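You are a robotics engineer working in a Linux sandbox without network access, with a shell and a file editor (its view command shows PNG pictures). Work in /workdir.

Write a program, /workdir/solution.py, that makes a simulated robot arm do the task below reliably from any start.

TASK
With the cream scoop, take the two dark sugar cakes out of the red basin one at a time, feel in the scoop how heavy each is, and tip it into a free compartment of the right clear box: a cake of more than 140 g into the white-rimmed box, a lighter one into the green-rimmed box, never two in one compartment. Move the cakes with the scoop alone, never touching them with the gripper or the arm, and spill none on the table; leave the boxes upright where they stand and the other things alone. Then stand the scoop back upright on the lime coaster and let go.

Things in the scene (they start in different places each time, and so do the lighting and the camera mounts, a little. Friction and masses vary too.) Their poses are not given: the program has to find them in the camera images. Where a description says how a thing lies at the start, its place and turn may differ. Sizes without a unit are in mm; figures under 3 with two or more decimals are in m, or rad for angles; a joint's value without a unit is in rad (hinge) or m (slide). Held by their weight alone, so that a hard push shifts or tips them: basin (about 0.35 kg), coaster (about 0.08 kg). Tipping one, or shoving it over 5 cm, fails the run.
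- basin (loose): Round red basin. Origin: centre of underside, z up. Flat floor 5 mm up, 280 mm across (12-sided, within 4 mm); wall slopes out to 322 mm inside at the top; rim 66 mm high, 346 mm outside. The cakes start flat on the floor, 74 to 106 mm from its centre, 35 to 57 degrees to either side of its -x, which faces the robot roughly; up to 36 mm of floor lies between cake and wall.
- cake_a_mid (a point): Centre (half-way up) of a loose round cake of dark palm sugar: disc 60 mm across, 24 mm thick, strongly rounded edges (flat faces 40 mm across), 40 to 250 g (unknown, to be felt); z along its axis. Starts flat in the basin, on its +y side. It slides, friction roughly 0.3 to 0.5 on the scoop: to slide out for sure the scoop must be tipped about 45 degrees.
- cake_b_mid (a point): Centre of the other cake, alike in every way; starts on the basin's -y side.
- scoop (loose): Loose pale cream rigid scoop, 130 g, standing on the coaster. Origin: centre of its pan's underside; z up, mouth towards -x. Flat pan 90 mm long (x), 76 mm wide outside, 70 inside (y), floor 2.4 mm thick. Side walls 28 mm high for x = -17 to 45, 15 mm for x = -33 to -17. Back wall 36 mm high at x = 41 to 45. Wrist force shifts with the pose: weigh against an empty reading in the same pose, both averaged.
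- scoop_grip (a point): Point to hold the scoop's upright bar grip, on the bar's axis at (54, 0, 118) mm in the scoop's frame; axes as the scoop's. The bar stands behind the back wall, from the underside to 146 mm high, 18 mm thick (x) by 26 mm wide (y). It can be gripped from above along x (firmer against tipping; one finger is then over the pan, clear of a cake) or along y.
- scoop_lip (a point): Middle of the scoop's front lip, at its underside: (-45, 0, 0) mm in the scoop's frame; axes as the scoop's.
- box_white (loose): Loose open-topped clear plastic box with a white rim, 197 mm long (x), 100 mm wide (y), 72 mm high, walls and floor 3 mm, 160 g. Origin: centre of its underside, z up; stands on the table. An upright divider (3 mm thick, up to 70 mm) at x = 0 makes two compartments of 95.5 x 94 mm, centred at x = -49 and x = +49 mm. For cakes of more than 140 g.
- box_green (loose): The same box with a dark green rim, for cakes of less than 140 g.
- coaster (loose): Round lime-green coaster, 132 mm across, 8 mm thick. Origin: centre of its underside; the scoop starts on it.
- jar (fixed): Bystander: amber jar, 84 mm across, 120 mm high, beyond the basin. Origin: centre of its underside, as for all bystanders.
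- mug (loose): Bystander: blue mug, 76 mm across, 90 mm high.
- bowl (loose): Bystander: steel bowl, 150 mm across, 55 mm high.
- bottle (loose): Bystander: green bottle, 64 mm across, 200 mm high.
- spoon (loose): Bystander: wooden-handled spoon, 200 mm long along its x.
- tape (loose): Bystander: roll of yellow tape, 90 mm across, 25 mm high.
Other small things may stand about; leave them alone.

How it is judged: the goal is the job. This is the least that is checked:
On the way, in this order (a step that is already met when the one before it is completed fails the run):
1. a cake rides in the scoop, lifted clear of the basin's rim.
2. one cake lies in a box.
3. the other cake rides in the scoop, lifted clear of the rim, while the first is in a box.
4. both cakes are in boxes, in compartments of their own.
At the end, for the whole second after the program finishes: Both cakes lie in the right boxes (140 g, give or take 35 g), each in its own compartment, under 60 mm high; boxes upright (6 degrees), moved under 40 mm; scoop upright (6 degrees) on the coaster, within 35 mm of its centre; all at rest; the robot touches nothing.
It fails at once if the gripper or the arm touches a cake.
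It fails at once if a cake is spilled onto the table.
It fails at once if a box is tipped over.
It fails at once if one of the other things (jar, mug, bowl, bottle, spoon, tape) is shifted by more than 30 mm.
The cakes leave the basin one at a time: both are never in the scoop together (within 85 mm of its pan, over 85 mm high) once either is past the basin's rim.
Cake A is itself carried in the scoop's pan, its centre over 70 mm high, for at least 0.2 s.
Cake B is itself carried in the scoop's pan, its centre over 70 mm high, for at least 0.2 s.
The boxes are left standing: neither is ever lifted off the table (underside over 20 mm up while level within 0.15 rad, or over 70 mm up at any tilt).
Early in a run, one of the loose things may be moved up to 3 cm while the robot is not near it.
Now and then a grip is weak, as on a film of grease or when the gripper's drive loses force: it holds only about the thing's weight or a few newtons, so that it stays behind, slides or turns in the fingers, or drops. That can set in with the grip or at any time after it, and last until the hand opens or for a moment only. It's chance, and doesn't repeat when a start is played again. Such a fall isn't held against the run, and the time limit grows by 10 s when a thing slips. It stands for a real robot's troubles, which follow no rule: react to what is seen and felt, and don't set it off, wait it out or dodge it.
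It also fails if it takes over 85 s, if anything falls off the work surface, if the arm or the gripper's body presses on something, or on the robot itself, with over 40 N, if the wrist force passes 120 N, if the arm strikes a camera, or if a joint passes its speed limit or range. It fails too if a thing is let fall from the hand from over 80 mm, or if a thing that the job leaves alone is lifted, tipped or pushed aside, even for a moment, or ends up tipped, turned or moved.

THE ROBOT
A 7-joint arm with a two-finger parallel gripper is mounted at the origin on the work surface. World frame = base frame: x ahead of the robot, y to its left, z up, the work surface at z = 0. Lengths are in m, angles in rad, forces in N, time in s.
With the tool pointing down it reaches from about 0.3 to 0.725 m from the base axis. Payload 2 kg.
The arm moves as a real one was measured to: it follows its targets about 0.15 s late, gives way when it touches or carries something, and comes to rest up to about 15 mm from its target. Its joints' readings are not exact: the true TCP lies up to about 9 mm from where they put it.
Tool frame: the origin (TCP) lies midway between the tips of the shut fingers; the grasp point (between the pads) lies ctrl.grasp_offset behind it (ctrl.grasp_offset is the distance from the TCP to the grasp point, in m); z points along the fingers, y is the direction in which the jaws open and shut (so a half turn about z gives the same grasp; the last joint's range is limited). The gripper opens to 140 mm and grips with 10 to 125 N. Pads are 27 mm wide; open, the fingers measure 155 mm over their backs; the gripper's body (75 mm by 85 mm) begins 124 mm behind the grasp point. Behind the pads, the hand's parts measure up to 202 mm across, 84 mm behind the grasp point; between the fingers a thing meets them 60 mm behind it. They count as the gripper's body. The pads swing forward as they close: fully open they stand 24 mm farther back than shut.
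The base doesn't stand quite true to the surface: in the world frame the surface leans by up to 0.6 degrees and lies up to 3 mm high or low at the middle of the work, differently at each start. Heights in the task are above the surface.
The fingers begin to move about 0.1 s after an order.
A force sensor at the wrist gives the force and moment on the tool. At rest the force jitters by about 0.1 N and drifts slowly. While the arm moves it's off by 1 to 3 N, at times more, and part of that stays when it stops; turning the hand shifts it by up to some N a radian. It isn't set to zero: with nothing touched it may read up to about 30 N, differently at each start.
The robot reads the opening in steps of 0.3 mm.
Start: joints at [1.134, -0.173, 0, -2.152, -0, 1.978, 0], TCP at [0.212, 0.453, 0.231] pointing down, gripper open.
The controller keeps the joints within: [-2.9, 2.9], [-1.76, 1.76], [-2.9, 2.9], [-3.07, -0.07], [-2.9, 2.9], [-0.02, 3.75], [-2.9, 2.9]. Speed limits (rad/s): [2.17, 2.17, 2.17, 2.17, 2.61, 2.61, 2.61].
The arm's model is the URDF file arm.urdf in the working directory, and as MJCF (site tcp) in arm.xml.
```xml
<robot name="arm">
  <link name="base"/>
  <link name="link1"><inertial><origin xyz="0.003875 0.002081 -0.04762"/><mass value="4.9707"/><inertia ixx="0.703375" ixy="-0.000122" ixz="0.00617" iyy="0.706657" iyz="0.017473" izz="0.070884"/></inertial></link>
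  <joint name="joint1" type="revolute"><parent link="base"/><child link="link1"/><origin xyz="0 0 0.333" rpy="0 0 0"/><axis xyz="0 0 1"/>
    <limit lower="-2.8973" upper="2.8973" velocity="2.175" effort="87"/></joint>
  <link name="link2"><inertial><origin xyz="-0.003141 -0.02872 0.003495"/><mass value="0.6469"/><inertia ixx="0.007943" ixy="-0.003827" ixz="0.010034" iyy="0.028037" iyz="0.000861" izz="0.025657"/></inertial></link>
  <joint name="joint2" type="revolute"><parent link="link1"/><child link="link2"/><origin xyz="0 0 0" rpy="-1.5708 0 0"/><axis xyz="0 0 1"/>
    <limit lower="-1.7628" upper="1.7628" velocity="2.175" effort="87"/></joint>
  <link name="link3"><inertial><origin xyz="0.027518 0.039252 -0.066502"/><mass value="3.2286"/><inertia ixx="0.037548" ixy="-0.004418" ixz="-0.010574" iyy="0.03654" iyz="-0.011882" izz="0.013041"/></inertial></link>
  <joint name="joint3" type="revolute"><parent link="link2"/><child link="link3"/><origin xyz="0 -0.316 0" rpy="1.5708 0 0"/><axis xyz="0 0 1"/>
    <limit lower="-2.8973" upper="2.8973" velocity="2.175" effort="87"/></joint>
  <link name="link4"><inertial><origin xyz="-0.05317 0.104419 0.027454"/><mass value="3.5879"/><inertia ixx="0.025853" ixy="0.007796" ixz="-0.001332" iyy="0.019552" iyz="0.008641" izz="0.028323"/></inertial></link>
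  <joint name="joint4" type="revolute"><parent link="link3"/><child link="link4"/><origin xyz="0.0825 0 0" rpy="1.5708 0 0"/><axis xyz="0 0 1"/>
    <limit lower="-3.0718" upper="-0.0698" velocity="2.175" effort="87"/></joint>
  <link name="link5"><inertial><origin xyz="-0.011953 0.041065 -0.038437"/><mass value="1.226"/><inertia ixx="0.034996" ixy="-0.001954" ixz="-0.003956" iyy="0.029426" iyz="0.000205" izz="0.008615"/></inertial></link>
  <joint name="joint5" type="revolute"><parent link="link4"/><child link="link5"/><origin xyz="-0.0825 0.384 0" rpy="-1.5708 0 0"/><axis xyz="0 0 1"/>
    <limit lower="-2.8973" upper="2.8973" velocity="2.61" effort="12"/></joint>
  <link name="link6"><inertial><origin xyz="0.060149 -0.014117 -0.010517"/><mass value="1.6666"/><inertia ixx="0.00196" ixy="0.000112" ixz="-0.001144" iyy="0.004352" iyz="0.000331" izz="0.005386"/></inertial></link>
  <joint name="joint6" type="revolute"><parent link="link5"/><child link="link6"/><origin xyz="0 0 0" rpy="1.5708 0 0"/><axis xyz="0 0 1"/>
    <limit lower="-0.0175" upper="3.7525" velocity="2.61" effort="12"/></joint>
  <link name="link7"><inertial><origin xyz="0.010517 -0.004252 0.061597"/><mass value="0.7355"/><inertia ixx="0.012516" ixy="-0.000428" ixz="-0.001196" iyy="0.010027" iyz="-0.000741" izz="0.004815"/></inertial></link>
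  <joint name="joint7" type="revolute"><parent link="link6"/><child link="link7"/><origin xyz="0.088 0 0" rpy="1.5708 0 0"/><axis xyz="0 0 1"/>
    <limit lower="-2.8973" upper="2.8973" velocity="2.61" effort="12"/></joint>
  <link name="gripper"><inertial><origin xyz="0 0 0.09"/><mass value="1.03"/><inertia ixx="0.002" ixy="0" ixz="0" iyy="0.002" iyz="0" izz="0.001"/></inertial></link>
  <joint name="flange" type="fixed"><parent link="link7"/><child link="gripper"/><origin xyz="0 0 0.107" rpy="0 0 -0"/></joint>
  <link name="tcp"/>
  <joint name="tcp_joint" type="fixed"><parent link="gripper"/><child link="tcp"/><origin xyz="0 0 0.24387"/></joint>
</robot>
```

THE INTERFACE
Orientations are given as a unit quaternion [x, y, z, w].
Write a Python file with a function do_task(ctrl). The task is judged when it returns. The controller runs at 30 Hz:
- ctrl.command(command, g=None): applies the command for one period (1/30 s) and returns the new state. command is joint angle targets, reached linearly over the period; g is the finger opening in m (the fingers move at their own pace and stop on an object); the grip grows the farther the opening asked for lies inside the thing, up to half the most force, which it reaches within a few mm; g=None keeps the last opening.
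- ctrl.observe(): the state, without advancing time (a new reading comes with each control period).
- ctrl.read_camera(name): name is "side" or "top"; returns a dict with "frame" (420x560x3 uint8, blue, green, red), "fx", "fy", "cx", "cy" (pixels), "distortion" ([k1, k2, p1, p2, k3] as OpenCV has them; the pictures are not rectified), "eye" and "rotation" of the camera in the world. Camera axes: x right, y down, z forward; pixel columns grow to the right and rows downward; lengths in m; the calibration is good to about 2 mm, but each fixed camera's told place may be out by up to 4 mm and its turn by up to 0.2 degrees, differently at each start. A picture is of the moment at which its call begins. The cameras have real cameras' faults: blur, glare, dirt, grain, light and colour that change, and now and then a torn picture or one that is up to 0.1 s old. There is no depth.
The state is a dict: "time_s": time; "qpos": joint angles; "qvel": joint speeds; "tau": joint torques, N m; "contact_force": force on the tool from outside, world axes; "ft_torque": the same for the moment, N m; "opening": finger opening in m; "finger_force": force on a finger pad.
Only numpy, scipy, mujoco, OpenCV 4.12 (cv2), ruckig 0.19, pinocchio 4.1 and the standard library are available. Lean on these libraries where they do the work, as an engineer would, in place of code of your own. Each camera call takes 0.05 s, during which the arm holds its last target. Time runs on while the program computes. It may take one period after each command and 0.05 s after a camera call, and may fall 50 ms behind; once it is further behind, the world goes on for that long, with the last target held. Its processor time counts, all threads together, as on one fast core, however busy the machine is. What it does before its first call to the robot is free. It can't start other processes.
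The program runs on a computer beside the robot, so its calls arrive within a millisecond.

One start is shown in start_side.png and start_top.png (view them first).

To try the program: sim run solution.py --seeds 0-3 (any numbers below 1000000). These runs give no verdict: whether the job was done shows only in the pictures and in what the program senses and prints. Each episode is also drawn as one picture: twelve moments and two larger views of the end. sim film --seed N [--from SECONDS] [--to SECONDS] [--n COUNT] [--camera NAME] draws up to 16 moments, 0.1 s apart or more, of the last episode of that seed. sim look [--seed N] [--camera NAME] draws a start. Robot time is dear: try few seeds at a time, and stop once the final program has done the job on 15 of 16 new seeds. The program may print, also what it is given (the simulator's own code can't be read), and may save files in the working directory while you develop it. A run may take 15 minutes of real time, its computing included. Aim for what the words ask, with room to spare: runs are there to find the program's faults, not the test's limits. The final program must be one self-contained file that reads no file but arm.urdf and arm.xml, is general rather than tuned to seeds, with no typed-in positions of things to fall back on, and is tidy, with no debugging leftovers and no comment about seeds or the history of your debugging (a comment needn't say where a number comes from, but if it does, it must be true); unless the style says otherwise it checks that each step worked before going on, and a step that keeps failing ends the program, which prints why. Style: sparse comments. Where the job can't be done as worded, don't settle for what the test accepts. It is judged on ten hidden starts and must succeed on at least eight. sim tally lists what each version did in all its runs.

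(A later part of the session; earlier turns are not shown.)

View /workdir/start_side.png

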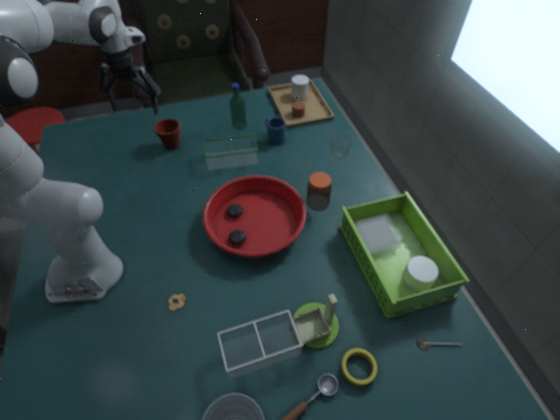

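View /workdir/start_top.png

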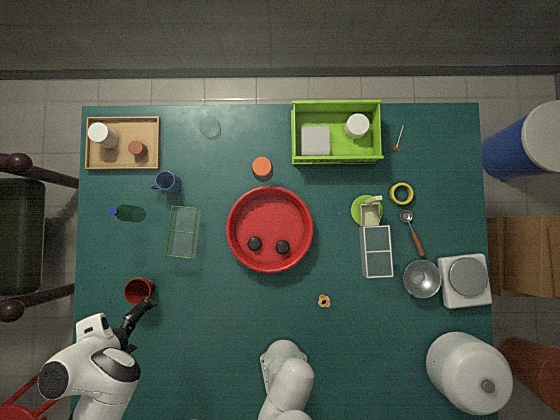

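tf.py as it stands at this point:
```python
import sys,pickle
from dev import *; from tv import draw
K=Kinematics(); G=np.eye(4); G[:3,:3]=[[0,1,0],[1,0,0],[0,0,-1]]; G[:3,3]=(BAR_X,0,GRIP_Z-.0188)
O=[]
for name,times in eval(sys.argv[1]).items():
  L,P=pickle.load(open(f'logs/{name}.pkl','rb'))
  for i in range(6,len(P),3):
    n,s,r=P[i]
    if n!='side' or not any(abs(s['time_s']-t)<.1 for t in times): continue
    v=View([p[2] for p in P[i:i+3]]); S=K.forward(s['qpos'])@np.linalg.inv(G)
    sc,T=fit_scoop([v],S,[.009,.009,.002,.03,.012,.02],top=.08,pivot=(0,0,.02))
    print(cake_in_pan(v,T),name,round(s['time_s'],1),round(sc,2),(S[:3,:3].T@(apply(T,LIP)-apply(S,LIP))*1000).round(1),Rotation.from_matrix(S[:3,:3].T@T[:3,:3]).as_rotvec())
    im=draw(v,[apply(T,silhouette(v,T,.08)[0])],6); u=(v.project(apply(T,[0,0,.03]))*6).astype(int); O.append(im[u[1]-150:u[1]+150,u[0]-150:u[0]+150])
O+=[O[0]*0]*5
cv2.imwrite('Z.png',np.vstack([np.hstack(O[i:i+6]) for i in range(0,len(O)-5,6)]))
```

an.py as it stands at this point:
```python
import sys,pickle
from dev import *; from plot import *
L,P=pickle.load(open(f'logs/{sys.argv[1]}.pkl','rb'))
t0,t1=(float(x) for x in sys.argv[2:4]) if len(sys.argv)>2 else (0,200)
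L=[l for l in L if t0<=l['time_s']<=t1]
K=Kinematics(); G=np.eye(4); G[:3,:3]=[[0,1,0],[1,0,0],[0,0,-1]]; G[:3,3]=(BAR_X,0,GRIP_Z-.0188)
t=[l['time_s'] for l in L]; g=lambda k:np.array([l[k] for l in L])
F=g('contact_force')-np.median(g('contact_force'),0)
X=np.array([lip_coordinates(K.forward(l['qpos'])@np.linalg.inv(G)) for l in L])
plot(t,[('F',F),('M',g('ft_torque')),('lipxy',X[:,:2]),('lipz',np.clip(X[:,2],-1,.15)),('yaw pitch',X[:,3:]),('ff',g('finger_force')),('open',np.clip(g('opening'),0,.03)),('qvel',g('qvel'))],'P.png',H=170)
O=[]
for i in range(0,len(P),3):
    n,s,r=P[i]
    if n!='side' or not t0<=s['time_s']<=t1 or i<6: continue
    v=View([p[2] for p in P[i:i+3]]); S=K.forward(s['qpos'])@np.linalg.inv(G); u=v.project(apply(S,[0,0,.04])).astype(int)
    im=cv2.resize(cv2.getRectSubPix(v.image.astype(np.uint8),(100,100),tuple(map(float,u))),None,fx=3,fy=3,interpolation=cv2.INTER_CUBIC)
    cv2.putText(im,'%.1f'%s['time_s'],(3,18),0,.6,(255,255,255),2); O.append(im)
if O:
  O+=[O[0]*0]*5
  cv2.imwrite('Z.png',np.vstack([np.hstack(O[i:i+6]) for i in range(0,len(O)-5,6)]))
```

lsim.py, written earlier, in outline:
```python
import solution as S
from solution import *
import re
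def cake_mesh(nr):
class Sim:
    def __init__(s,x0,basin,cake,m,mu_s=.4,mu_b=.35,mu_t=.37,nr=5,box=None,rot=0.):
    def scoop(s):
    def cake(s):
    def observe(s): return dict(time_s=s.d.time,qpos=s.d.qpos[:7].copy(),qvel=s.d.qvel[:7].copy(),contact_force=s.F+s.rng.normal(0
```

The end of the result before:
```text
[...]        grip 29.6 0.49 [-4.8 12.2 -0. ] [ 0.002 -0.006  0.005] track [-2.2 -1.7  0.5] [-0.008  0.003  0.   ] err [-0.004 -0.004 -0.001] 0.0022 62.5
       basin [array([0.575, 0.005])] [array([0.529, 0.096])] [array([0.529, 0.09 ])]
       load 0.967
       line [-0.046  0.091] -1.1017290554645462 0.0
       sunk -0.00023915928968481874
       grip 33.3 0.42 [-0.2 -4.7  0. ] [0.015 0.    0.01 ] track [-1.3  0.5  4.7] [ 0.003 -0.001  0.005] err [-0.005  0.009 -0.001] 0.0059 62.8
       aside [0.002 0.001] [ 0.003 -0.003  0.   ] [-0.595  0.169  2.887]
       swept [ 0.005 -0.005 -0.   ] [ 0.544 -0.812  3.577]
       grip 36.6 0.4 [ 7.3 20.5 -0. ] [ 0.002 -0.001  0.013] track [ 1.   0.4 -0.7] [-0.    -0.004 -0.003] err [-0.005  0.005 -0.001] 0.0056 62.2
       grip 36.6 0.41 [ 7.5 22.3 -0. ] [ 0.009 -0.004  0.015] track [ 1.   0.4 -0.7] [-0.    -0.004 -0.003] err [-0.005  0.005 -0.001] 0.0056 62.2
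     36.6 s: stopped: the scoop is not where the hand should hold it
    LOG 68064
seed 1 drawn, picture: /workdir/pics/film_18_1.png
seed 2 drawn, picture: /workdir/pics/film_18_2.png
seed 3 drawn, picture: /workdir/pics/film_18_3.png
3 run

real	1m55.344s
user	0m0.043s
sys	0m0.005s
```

```bash
cd /workdir; python tf.py "{28032:[16.9,31.5,35.1,38.5,44.2],78976:[31.2,34.9,38.2,42.7],68064:[29.6,33.3,36.6]}"|cut -c1-120; cp Z.png Z2.png; python an.py 28032 4 45
```

View /workdir/Z2.png

View /workdir/P.png

View /workdir/pics/film_18_1.png

```text
(0.85497695, array([0.014, 0.004])) 28032 16.9 0.69 [-1.   1.8  0.3] [ 0.025 -0.001 -0.001]
(0.125899, array([0.056, 0.014])) 28032 31.6 0.56 [-9.1 -1.4 -1.6] [ 0.027 -0.011  0.008]
(0.1440239, array([-0.006, -0.012])) 28032 35.1 0.53 [-7.7 -5.   0.7] [ 0.034 -0.004  0.011]
(0.14184244, array([0.056, 0.014])) 28032 38.5 0.55 [-7.  -2.1 -0.8] [ 0.025 -0.002  0.014]
(0.8691799, array([ 0.01 , -0.002])) 28032 44.3 0.43 [-7.3 -2.8 -0.9] [ 0.011 -0.004  0.012]
(0.23533903, array([-0.006, -0.01 ])) 78976 31.2 0.48 [-10.5  -2.6  -1.5] [-0.    -0.008  0.014]
(0.20186889, array([-0.006,  0.   ])) 78976 34.9 0.43 [-5.7 -2.5  1.1] [0.017 0.003 0.007]
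(0.81657815, array([ 0.032, -0.01 ])) 78976 38.2 0.42 [-21.1   9.4  -1.5] [ 0.021 -0.003  0.015]
(0.37829813, array([0.016, 0.   ])) 78976 42.7 0.38 [ 0.6 -2.6 -0.1] [-0.008  0.001 -0.001]
(0.30511293, array([-0.006, -0.014])) 68064 29.6 0.49 [-9.6 -5.7 -1.8] [ 0.003 -0.01   0.007]
(0.17760591, array([-0.006, -0.006])) 68064 33.3 0.41 [-5.3 -7.8  0.6] [0.021 0.002 0.008]
(0.7030647, array([ 0.03 , -0.014])) 68064 36.7 0.4 [-20.6   8.1  -1.4] [ 0.014 -0.005  0.015]
```

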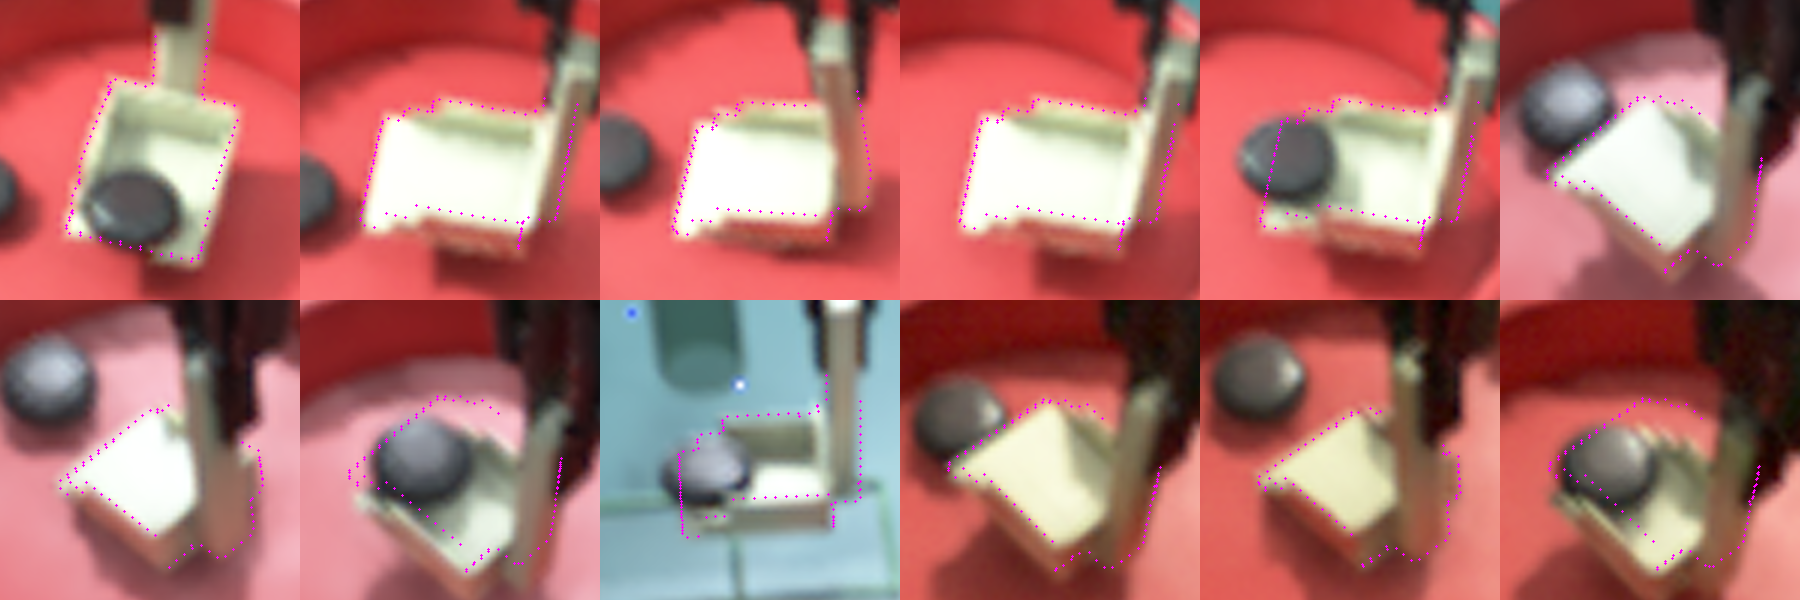

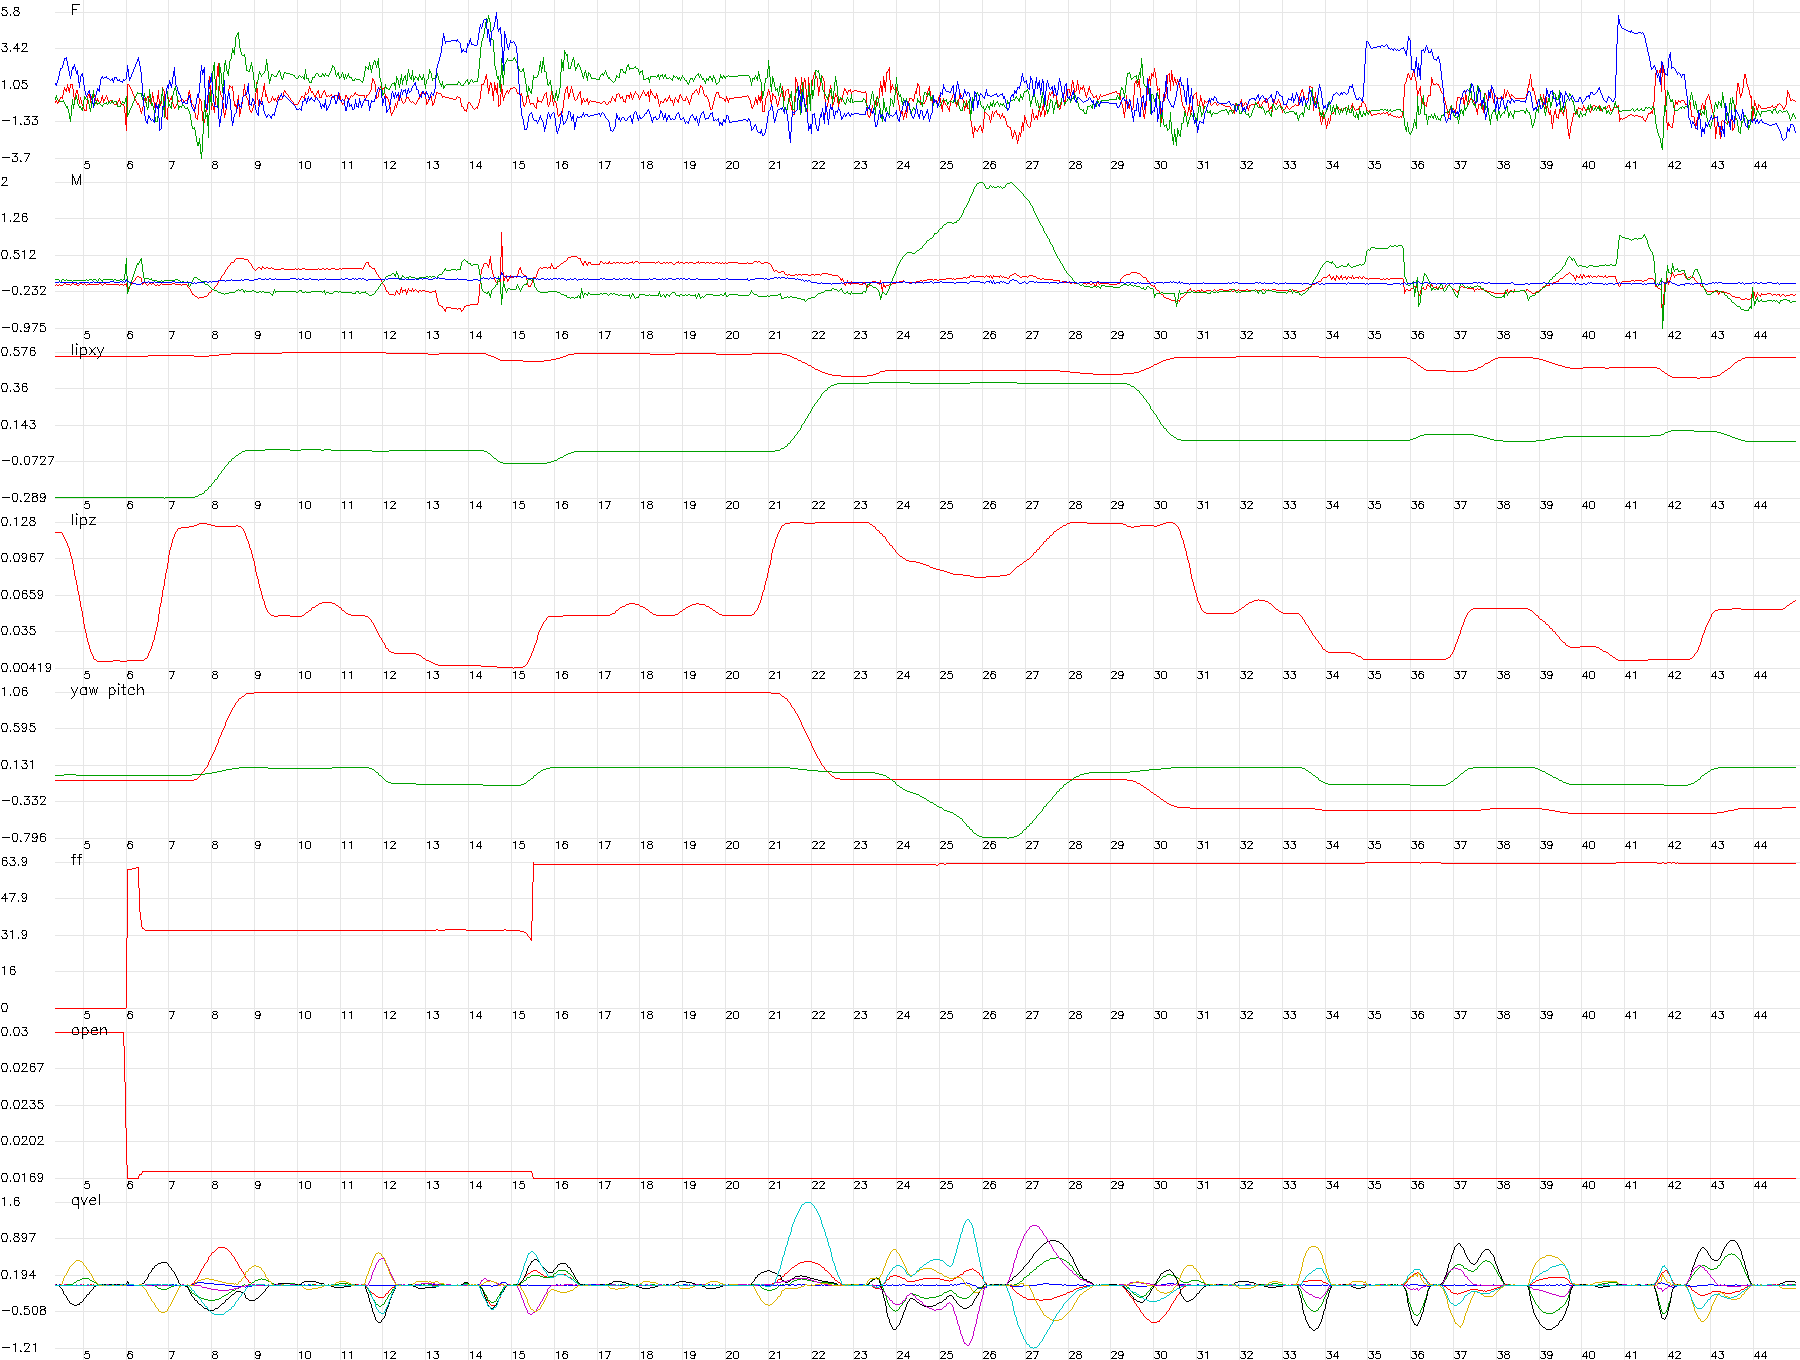

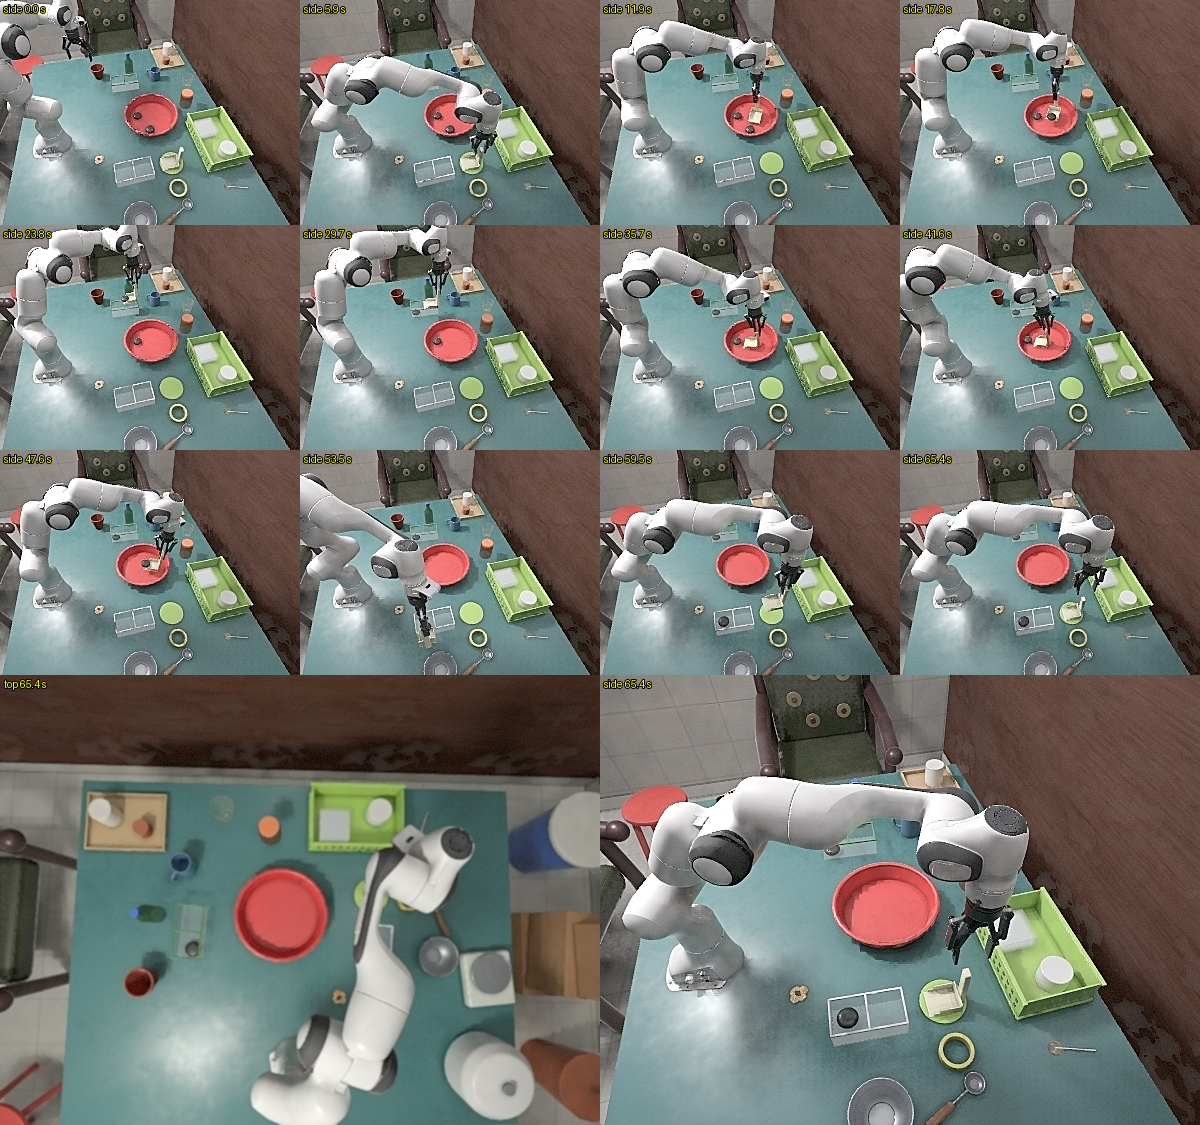

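```bash
cd /workdir; cat > st3.py <<'E'
from lsim import *
from multiprocessing import Pool
def trial(P,seed,ret=False):
    r=np.random.default_rng(seed); b=np.array([r.uniform(.5,.6),r.uniform(-.05,.06)]); a=r.choice([-1,1])*r.uniform(.4,1.0); ah=-heading(a); rc=r.uniform(.074,.106)
    rot=r.uniform(0,.5); rc=P.get('rc',rc)
    c=b+rc*ah; m=r.choice([.17,.21,.25]); lat=r.normal(0,P.get('lat',.002)); side=np.array([-ah[1],ah[0]])
    st=np.r_[c-(.03+P.get('gap',.018))*ah+lat*side,.005,a,P.get('pitch',-.12)]
    mt=r.uniform(.33,.42)
    s=Sim(st+[0,0,.04,0,0],b,c,m,r.uniform(.38,.5),r.uniform(.3,.42),mt,nr=r.choice([4,6]),rot=rot); arm=Arm(s)
    arm.grip=pose(-LIP*0,0,0,r.normal(0,P.get('roll',.01)))@arm.grip
    arm.move((st+[0,0,.012,0,0],.8)); free=arm.touch_down(.04)
    press=P.get('press',2.5)
    for _ in range(14):
        arm.trim[2]+=.00012*np.clip(arm.state['contact_force'][2]-free[2]-press,-4,6); arm.step(trim=ALL_BUT_Z)
    x0=arm.lip_target(); dist=P.get('end',.139)+r.normal(0,.002)-(x0[:2]-b)@ah; T=1.875*dist/P['v']
    for t in np.arange(DT,T+.2,DT):
        x=x0.copy(); u=smooth(t/T); x[:2]+=ah*dist*u; x[2]+=P.get('rise',0)*smooth((u-.5)*2.5); x[4]+=P.get('dp',0)*smooth((u-.4)/.6); arm.step(arm.tool_for(x),trim=0)
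    up=np.r_[x[:2]-.006*ah,.048,a,.1]; arm.move((up,.9)); arm.wait(.3)
    ck=s.cake(); sh=np.linalg.norm(s.d.body('basin').xpos[:2]-b)
    if ret: return s,st
    return m,ck[0],ck[1],ck[2],sh,max(l[-2] for l in s.log),max(l[-1] for l in s.log),lat
def run(P,n=48):
    with Pool(4) as p: R=np.array(p.starmap(trial,[(P,i) for i in range(n)]))
    on=(R[:,3]>.01)&(R[:,1]>.003)
    print(P,'on',on.sum(),'deep',(on&(R[:,1]>.01)).sum(),'shift',(np.percentile(R[:,4],[50,80,90,100])*1000).round(0),'qd',R[:,5].max().round(2),'lead',R[:,6].max().round(2),flush=True); return R
if __name__=='__main__':
    for P in [dict(v=.26),dict(v=.26,rc=.107),dict(v=.26,rc=.107,gap=.03),dict(v=.33,rc=.107,gap=.03),dict(v=.4,rc=.107,gap=.03),dict(v=.33,rc=.107,gap=.045),dict(v=.33,rc=.107,gap=.03,press=6),dict(v=.33,rc=.107,gap=.03,pitch=-.25),dict(v=.33,rc=.107,gap=.03,pitch=-.04),dict(v=.33,rc=.107,gap=.03,rise=.005),dict(v=.33,rc=.107,gap=.03,roll=0),dict(v=.33,gap=.04),dict(v=.4,gap=.04),dict(v=.33,gap=.04,pitch=-.25),dict(v=.33,gap=.04,pitch=-.35)]: run(P)
E
time python st3.py
```

```text
{'v': 0.26} on 29 deep 16 shift [18. 28. 47. 50.] qd 0.88 lead 0.21
{'v': 0.26, 'rc': 0.107} on 30 deep 17 shift [17. 35. 50. 55.] qd 0.85 lead 0.2
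{'v': 0.26, 'rc': 0.107, 'gap': 0.03} on 31 deep 23 shift [16. 31. 49. 52.] qd 0.87 lead 0.2
{'v': 0.33, 'rc': 0.107, 'gap': 0.03} on 33 deep 18 shift [16. 27. 34. 52.] qd 1.08 lead 0.24
{'v': 0.4, 'rc': 0.107, 'gap': 0.03} on 30 deep 19 shift [17. 27. 35. 52.] qd 1.29 lead 0.29
{'v': 0.33, 'rc': 0.107, 'gap': 0.045} on 31 deep 18 shift [18. 30. 34. 50.] qd 1.13 lead 0.25
{'v': 0.33, 'rc': 0.107, 'gap': 0.03, 'press': 6} on 27 deep 17 shift [22. 31. 36. 54.] qd 1.08 lead 0.25
{'v': 0.33, 'rc': 0.107, 'gap': 0.03, 'pitch': -0.25} on 31 deep 22 shift [17. 28. 32. 46.] qd 1.17 lead 0.23
{'v': 0.33, 'rc': 0.107, 'gap': 0.03, 'pitch': -0.04} on 27 deep 16 shift [19. 33. 46. 50.] qd 1.16 lead 0.26
{'v': 0.33, 'rc': 0.107, 'gap': 0.03, 'rise': 0.005} on 33 deep 23 shift [14. 24. 30. 41.] qd 1.09 lead 0.24
{'v': 0.33, 'rc': 0.107, 'gap': 0.03, 'roll': 0} on 35 deep 19 shift [15. 24. 33. 48.] qd 1.09 lead 0.24
{'v': 0.33, 'gap': 0.04} on 28 deep 14 shift [20. 29. 35. 51.] qd 1.15 lead 0.26
{'v': 0.4, 'gap': 0.04} on 27 deep 16 shift [20. 31. 33. 41.] qd 1.38 lead 0.3
{'v': 0.33, 'gap': 0.04, 'pitch': -0.25} on 32 deep 20 shift [19. 31. 35. 50.] qd 1.17 lead 0.23
{'v': 0.33, 'gap': 0.04, 'pitch': -0.35} on 26 deep 16 shift [23. 35. 38. 49.] qd 1.45 lead 0.28

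real	1m3.874s
user	3m44.640s
sys	0m1.132s
```

```bash
cd /workdir; cat vis.py body.py | grep -v '#DBG' > exp2.py; cat >> exp2.py <<'E'

def do_task(ctrl):
    np.set_printoptions(precision=2,suppress=True)
    j=Job(ctrl); a=j.arm; j.survey(); j.pick_up()
    x=np.r_[j.basin+[-.02,0],WEIGH_Z,0,-.1]; j.go_to(x); j.check_grip(j.view('side'))
    x[2]=.017; a.move((x,.7)); free=a.touch_down(.035); h=a.lip_target()
    def slide(p0,p1,N,T=1.2):
        F=[]
        for u in np.linspace(0,1,int(T*30)):
            if N: a.trim[2]+=.00012*np.clip(a.state['contact_force'][2]-free[2]-N,-6,6)
            a.step(a.tool_for(h+[p0+(p1-p0)*(1-np.cos(np.pi*u))/2,0,0,0,0]),trim=ALL_BUT_Z if N else 1); F.append(a.state['contact_force']-free)
        return np.array(F)
    for N in(4,12):
        slide(0,0,N,.7); b=slide(0,.03,N)[14:-4].mean(0); f=slide(.03,0,N)[14:-4].mean(0); print('N',N,b,f,'mu',(f[0]-b[0])/(f[2]+b[2]))
    a.trim[2]=0; h[2]=.016; h[4]=0; a.move((h,.7)); a.wait(.3); free=a.wait(.3)
    F=slide(0,.075,0,3.5); print(F[:105].reshape(-1,7,3).mean(1).T)
    b=j.basin; a.move((h+[0,0,.03,0,0],1)); j.update_basin([j.view('side')]); print(j.basin-b)
E
time sim run exp2.py --seeds 0-3
```

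```bash
cd /workdir; cat > st4.py <<'E'
from lsim import *
from multiprocessing import Pool
def trial(P,seed,ret=False):
    r=np.random.default_rng(seed); b=np.array([r.uniform(.5,.6),r.uniform(-.05,.06)]); a=r.choice([-1,1])*r.uniform(.4,.9); ah=-heading(a); rc=r.uniform(.074,.106)
    rot=r.uniform(0,.5); rc=P.get('rc',rc)
    c=b+rc*ah; m=r.choice([.17,.21,.25]); lat=r.normal(0,P.get('lat',.002)); side=np.array([-ah[1],ah[0]])
    st=np.r_[c-(.03+P.get('gap',.012))*ah+lat*side,.005,a,P.get('pitch',-.1)]
    mt=r.uniform(.33,.42)
    s=Sim(st+[0,0,.04,0,0],b,c,m,r.uniform(.38,.5),r.uniform(.3,.42),mt,nr=r.choice([4,6]),rot=rot); arm=Arm(s)
    arm.grip=pose(-LIP*0,0,0,r.normal(0,P.get('roll',.01)))@arm.grip
    arm.move((st+[0,0,.012,0,0],.8)); free=arm.touch_down(.04)
    press=P.get('press',2.5)
    def pr(): arm.trim[2]+=.00006*np.clip(arm.state['contact_force'][2]-free[2]-press,-8,8)
    x0=arm.lip_target(); 
    def go(r0,r1,T,A=0,f=0):
      for t in np.arange(DT,T+DT,DT):
        u=min(t/T,1); x=x0.copy(); x[:2]+=ah*(r0+(r1-r0)*(u-np.sin(2*np.pi*u)/(2*np.pi)*.3)-rs); x[3]+=A*np.sin(2*np.pi*f*t)*min(1,t/.3,max(T-t,0)/.3); pr(); arm.step(arm.tool_for(x),trim=ALL_BUT_Z*.3)
    rs=(x0[:2]-b)@ah; go(rs,.08,.9); go(.08,P.get('end',.134)+r.normal(0,.002),P['T'],P['A'],P['f']); arm.wait(.1); x=arm.lip_target()
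    up=np.r_[x[:2]-.004*ah,.048,a,.1]; arm.move((up,.9)); arm.wait(.3)
    ck=s.cake(); sh=np.linalg.norm(s.d.body('basin').xpos[:2]-b)
    if ret: return s,st
    return m,ck[0],ck[1],ck[2],sh,max(l[-2] for l in s.log),max(l[-1] for l in s.log),lat
def run(P,n=40):
    with Pool(4) as p: R=np.array(p.starmap(trial,[(P,i) for i in range(n)]))
    on=(R[:,3]>.01)&(R[:,1]>.003)
    print(P,'on',on.sum(),'deep',(on&(R[:,1]>.01)).sum(),'shift',(np.percentile(R[:,4],[50,80,90,100])*1000).round(0),'qd',R[:,5].max().round(2),'lead',R[:,6].max().round(2),flush=True); return R
if __name__=='__main__':
    for P in [dict(T=2,A=0,f=0,press=3),dict(T=2,A=0,f=0,press=12),dict(T=3,A=.08,f=2,press=10),dict(T=3,A=.12,f=1.5,press=10),dict(T=3,A=.12,f=1.5,press=5),dict(T=4,A=.12,f=1.5,press=12),dict(T=2,A=.12,f=1.5,press=12),dict(T=3,A=.18,f=1,press=12)]: run(P)
E
time python st4.py
```

```text
seed 0: ran (24.88 s, 0.27 s of it while the program computed)
  peaks (forces smoothed over 0.04 s; joint_speed as a share of its limit): {'wrist_N': 13.44, 'joint_speed': 0.61}
  printed:
    N 4 [-0.95  0.08  4.24] [0.4  0.15 4.3 ] mu 0.1579634484016197
    N 12 [-1.91 -0.29 12.53] [ 1.87  0.14 11.92] mu 0.15460593138766512
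    [[ 0.11  0.08 -0.22  0.12 -0.13  0.24  0.08  0.31 -0.03  0.03 -1.45 -1.58
      -1.2  -1.48 -1.54]
     [-0.1   0.06  0.03  0.22 -0.17 -0.09 -0.22 -0.1  -0.02 -0.06  0.18  0.35
       0.41  0.2   0.17]
     [-0.18  0.16 -0.08  0.13  0.05  0.12  0.2  -0.02  0.02  0.19  0.93  0.46
       0.8   1.23  0.84]]
    [0.02 0.  ]
seed 1: ran (25.09 s, 0.34 s of it while the program computed)
  peaks (forces smoothed over 0.04 s; joint_speed as a share of its limit): {'wrist_N': 13.81, 'joint_speed': 0.59}
  printed:
    N 4 [-0.93  0.05  3.78] [ 0.98 -0.12  4.36] mu 0.23512592613309868
    N 12 [-2.96 -0.08 12.54] [ 2.09  0.05 11.71] mu 0.20820809323985748
    [[ 0.04  0.19 -0.4   0.06 -0.34  0.02 -0.01 -0.26 -0.03 -0.02 -1.67 -1.8
      -1.71 -1.42 -1.63]
     [-0.18 -0.03 -0.14 -0.12  0.34  0.37 -0.08 -0.11  0.16  0.21  0.16  0.29
       0.09  0.38  0.25]
     [-0.03  0.1   0.27 -0.01  0.22 -0.09  0.32  0.12  0.19 -0.05  0.9   0.98
       0.68  0.79  1.03]]
    [ 0.02 -0.  ]
seed 2: ran (25.05 s, 0.27 s of it while the program computed)
  peaks (forces smoothed over 0.04 s; joint_speed as a share of its limit): {'wrist_N': 14.23, 'joint_speed': 0.62}
  printed:
    N 4 [-0.61  0.05  3.93] [ 0.87 -0.06  4.15] mu 0.18346089015915276
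    N 12 [-1.87  0.32 12.38] [ 1.81 -0.08 11.82] mu 0.15206992348708895
    [[-0.3   0.1  -0.18 -0.27 -0.27  0.04 -0.06 -0.07  0.02 -0.44 -0.6  -1.71
      -1.03 -1.2  -1.2 ]
     [-0.11 -0.24 -0.21 -0.15 -0.27 -0.06  0.05 -0.08  0.02  0.1  -0.2  -0.27
      -0.8  -0.19 -0.41]
     [-0.09  0.01 -0.03  0.03 -0.05 -0.08 -0.06  0.09  0.3   0.14  0.32  0.81
       0.75  0.99  0.63]]
    [ 0.02 -0.  ]
seed 3: ran (24.68 s, 0.23 s of it while the program computed)
  peaks (forces smoothed over 0.04 s; joint_speed as a share of its limit): {'wrist_N': 14.08, 'joint_speed': 0.61}
  printed:
    N 4 [-0.89  0.16  4.03] [ 0.82 -0.07  4.22] mu 0.2073191483319334
    N 12 [-2.19  0.27 12.64] [ 1.85  0.46 11.85] mu 0.16513960760481095
    [[-0.26 -0.24 -0.5  -0.34 -0.08 -0.5  -0.5  -0.63 -0.47 -0.18 -1.01 -2.06
      -2.01 -1.53 -1.7 ]
     [ 0.38  0.39  0.33  0.21  0.35  0.62  0.26  0.55  0.22  0.43  0.63  0.77
       0.83  0.72  0.76]
     [-0.22  0.    0.07 -0.15  0.14  0.27 -0.36 -0.27 -0.06 -0.11  0.32  0.41
       0.71  0.83  0.31]]
    [ 0.02 -0.  ]
seed 0 drawn, picture: /workdir/pics/film_22_0.png
seed 1 drawn, picture: /workdir/pics/film_22_1.png
seed 2 drawn, picture: /workdir/pics/film_22_2.png
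seed 3 drawn, picture: /workdir/pics/film_22_3.png
4 run

real	1m11.844s
user	0m0.044s
sys	0m0.007s
```

```text
{'T': 2, 'A': 0, 'f': 0, 'press': 3} on 1 deep 1 shift [47. 50. 52. 55.] qd 0.8 lead 0.2
{'T': 2, 'A': 0, 'f': 0, 'press': 12} on 6 deep 5 shift [55. 61. 63. 66.] qd 0.77 lead 0.2
{'T': 3, 'A': 0.08, 'f': 2, 'press': 10} on 31 deep 27 shift [17. 31. 39. 66.] qd 1.0 lead 0.22
{'T': 3, 'A': 0.12, 'f': 1.5, 'press': 10} on 31 deep 29 shift [16. 29. 37. 47.] qd 1.11 lead 0.24
{'T': 3, 'A': 0.12, 'f': 1.5, 'press': 5} on 34 deep 31 shift [ 9. 15. 21. 34.] qd 1.1 lead 0.24
{'T': 4, 'A': 0.12, 'f': 1.5, 'press': 12} on 32 deep 29 shift [16. 25. 41. 52.] qd 1.1 lead 0.24
{'T': 2, 'A': 0.12, 'f': 1.5, 'press': 12} on 29 deep 22 shift [20. 36. 47. 64.] qd 1.13 lead 0.25
{'T': 3, 'A': 0.18, 'f': 1, 'press': 12} on 31 deep 26 shift [16. 30. 40. 57.] qd 1.19 lead 0.27

real	1m5.611s
user	3m44.776s
sys	0m0.693s
```

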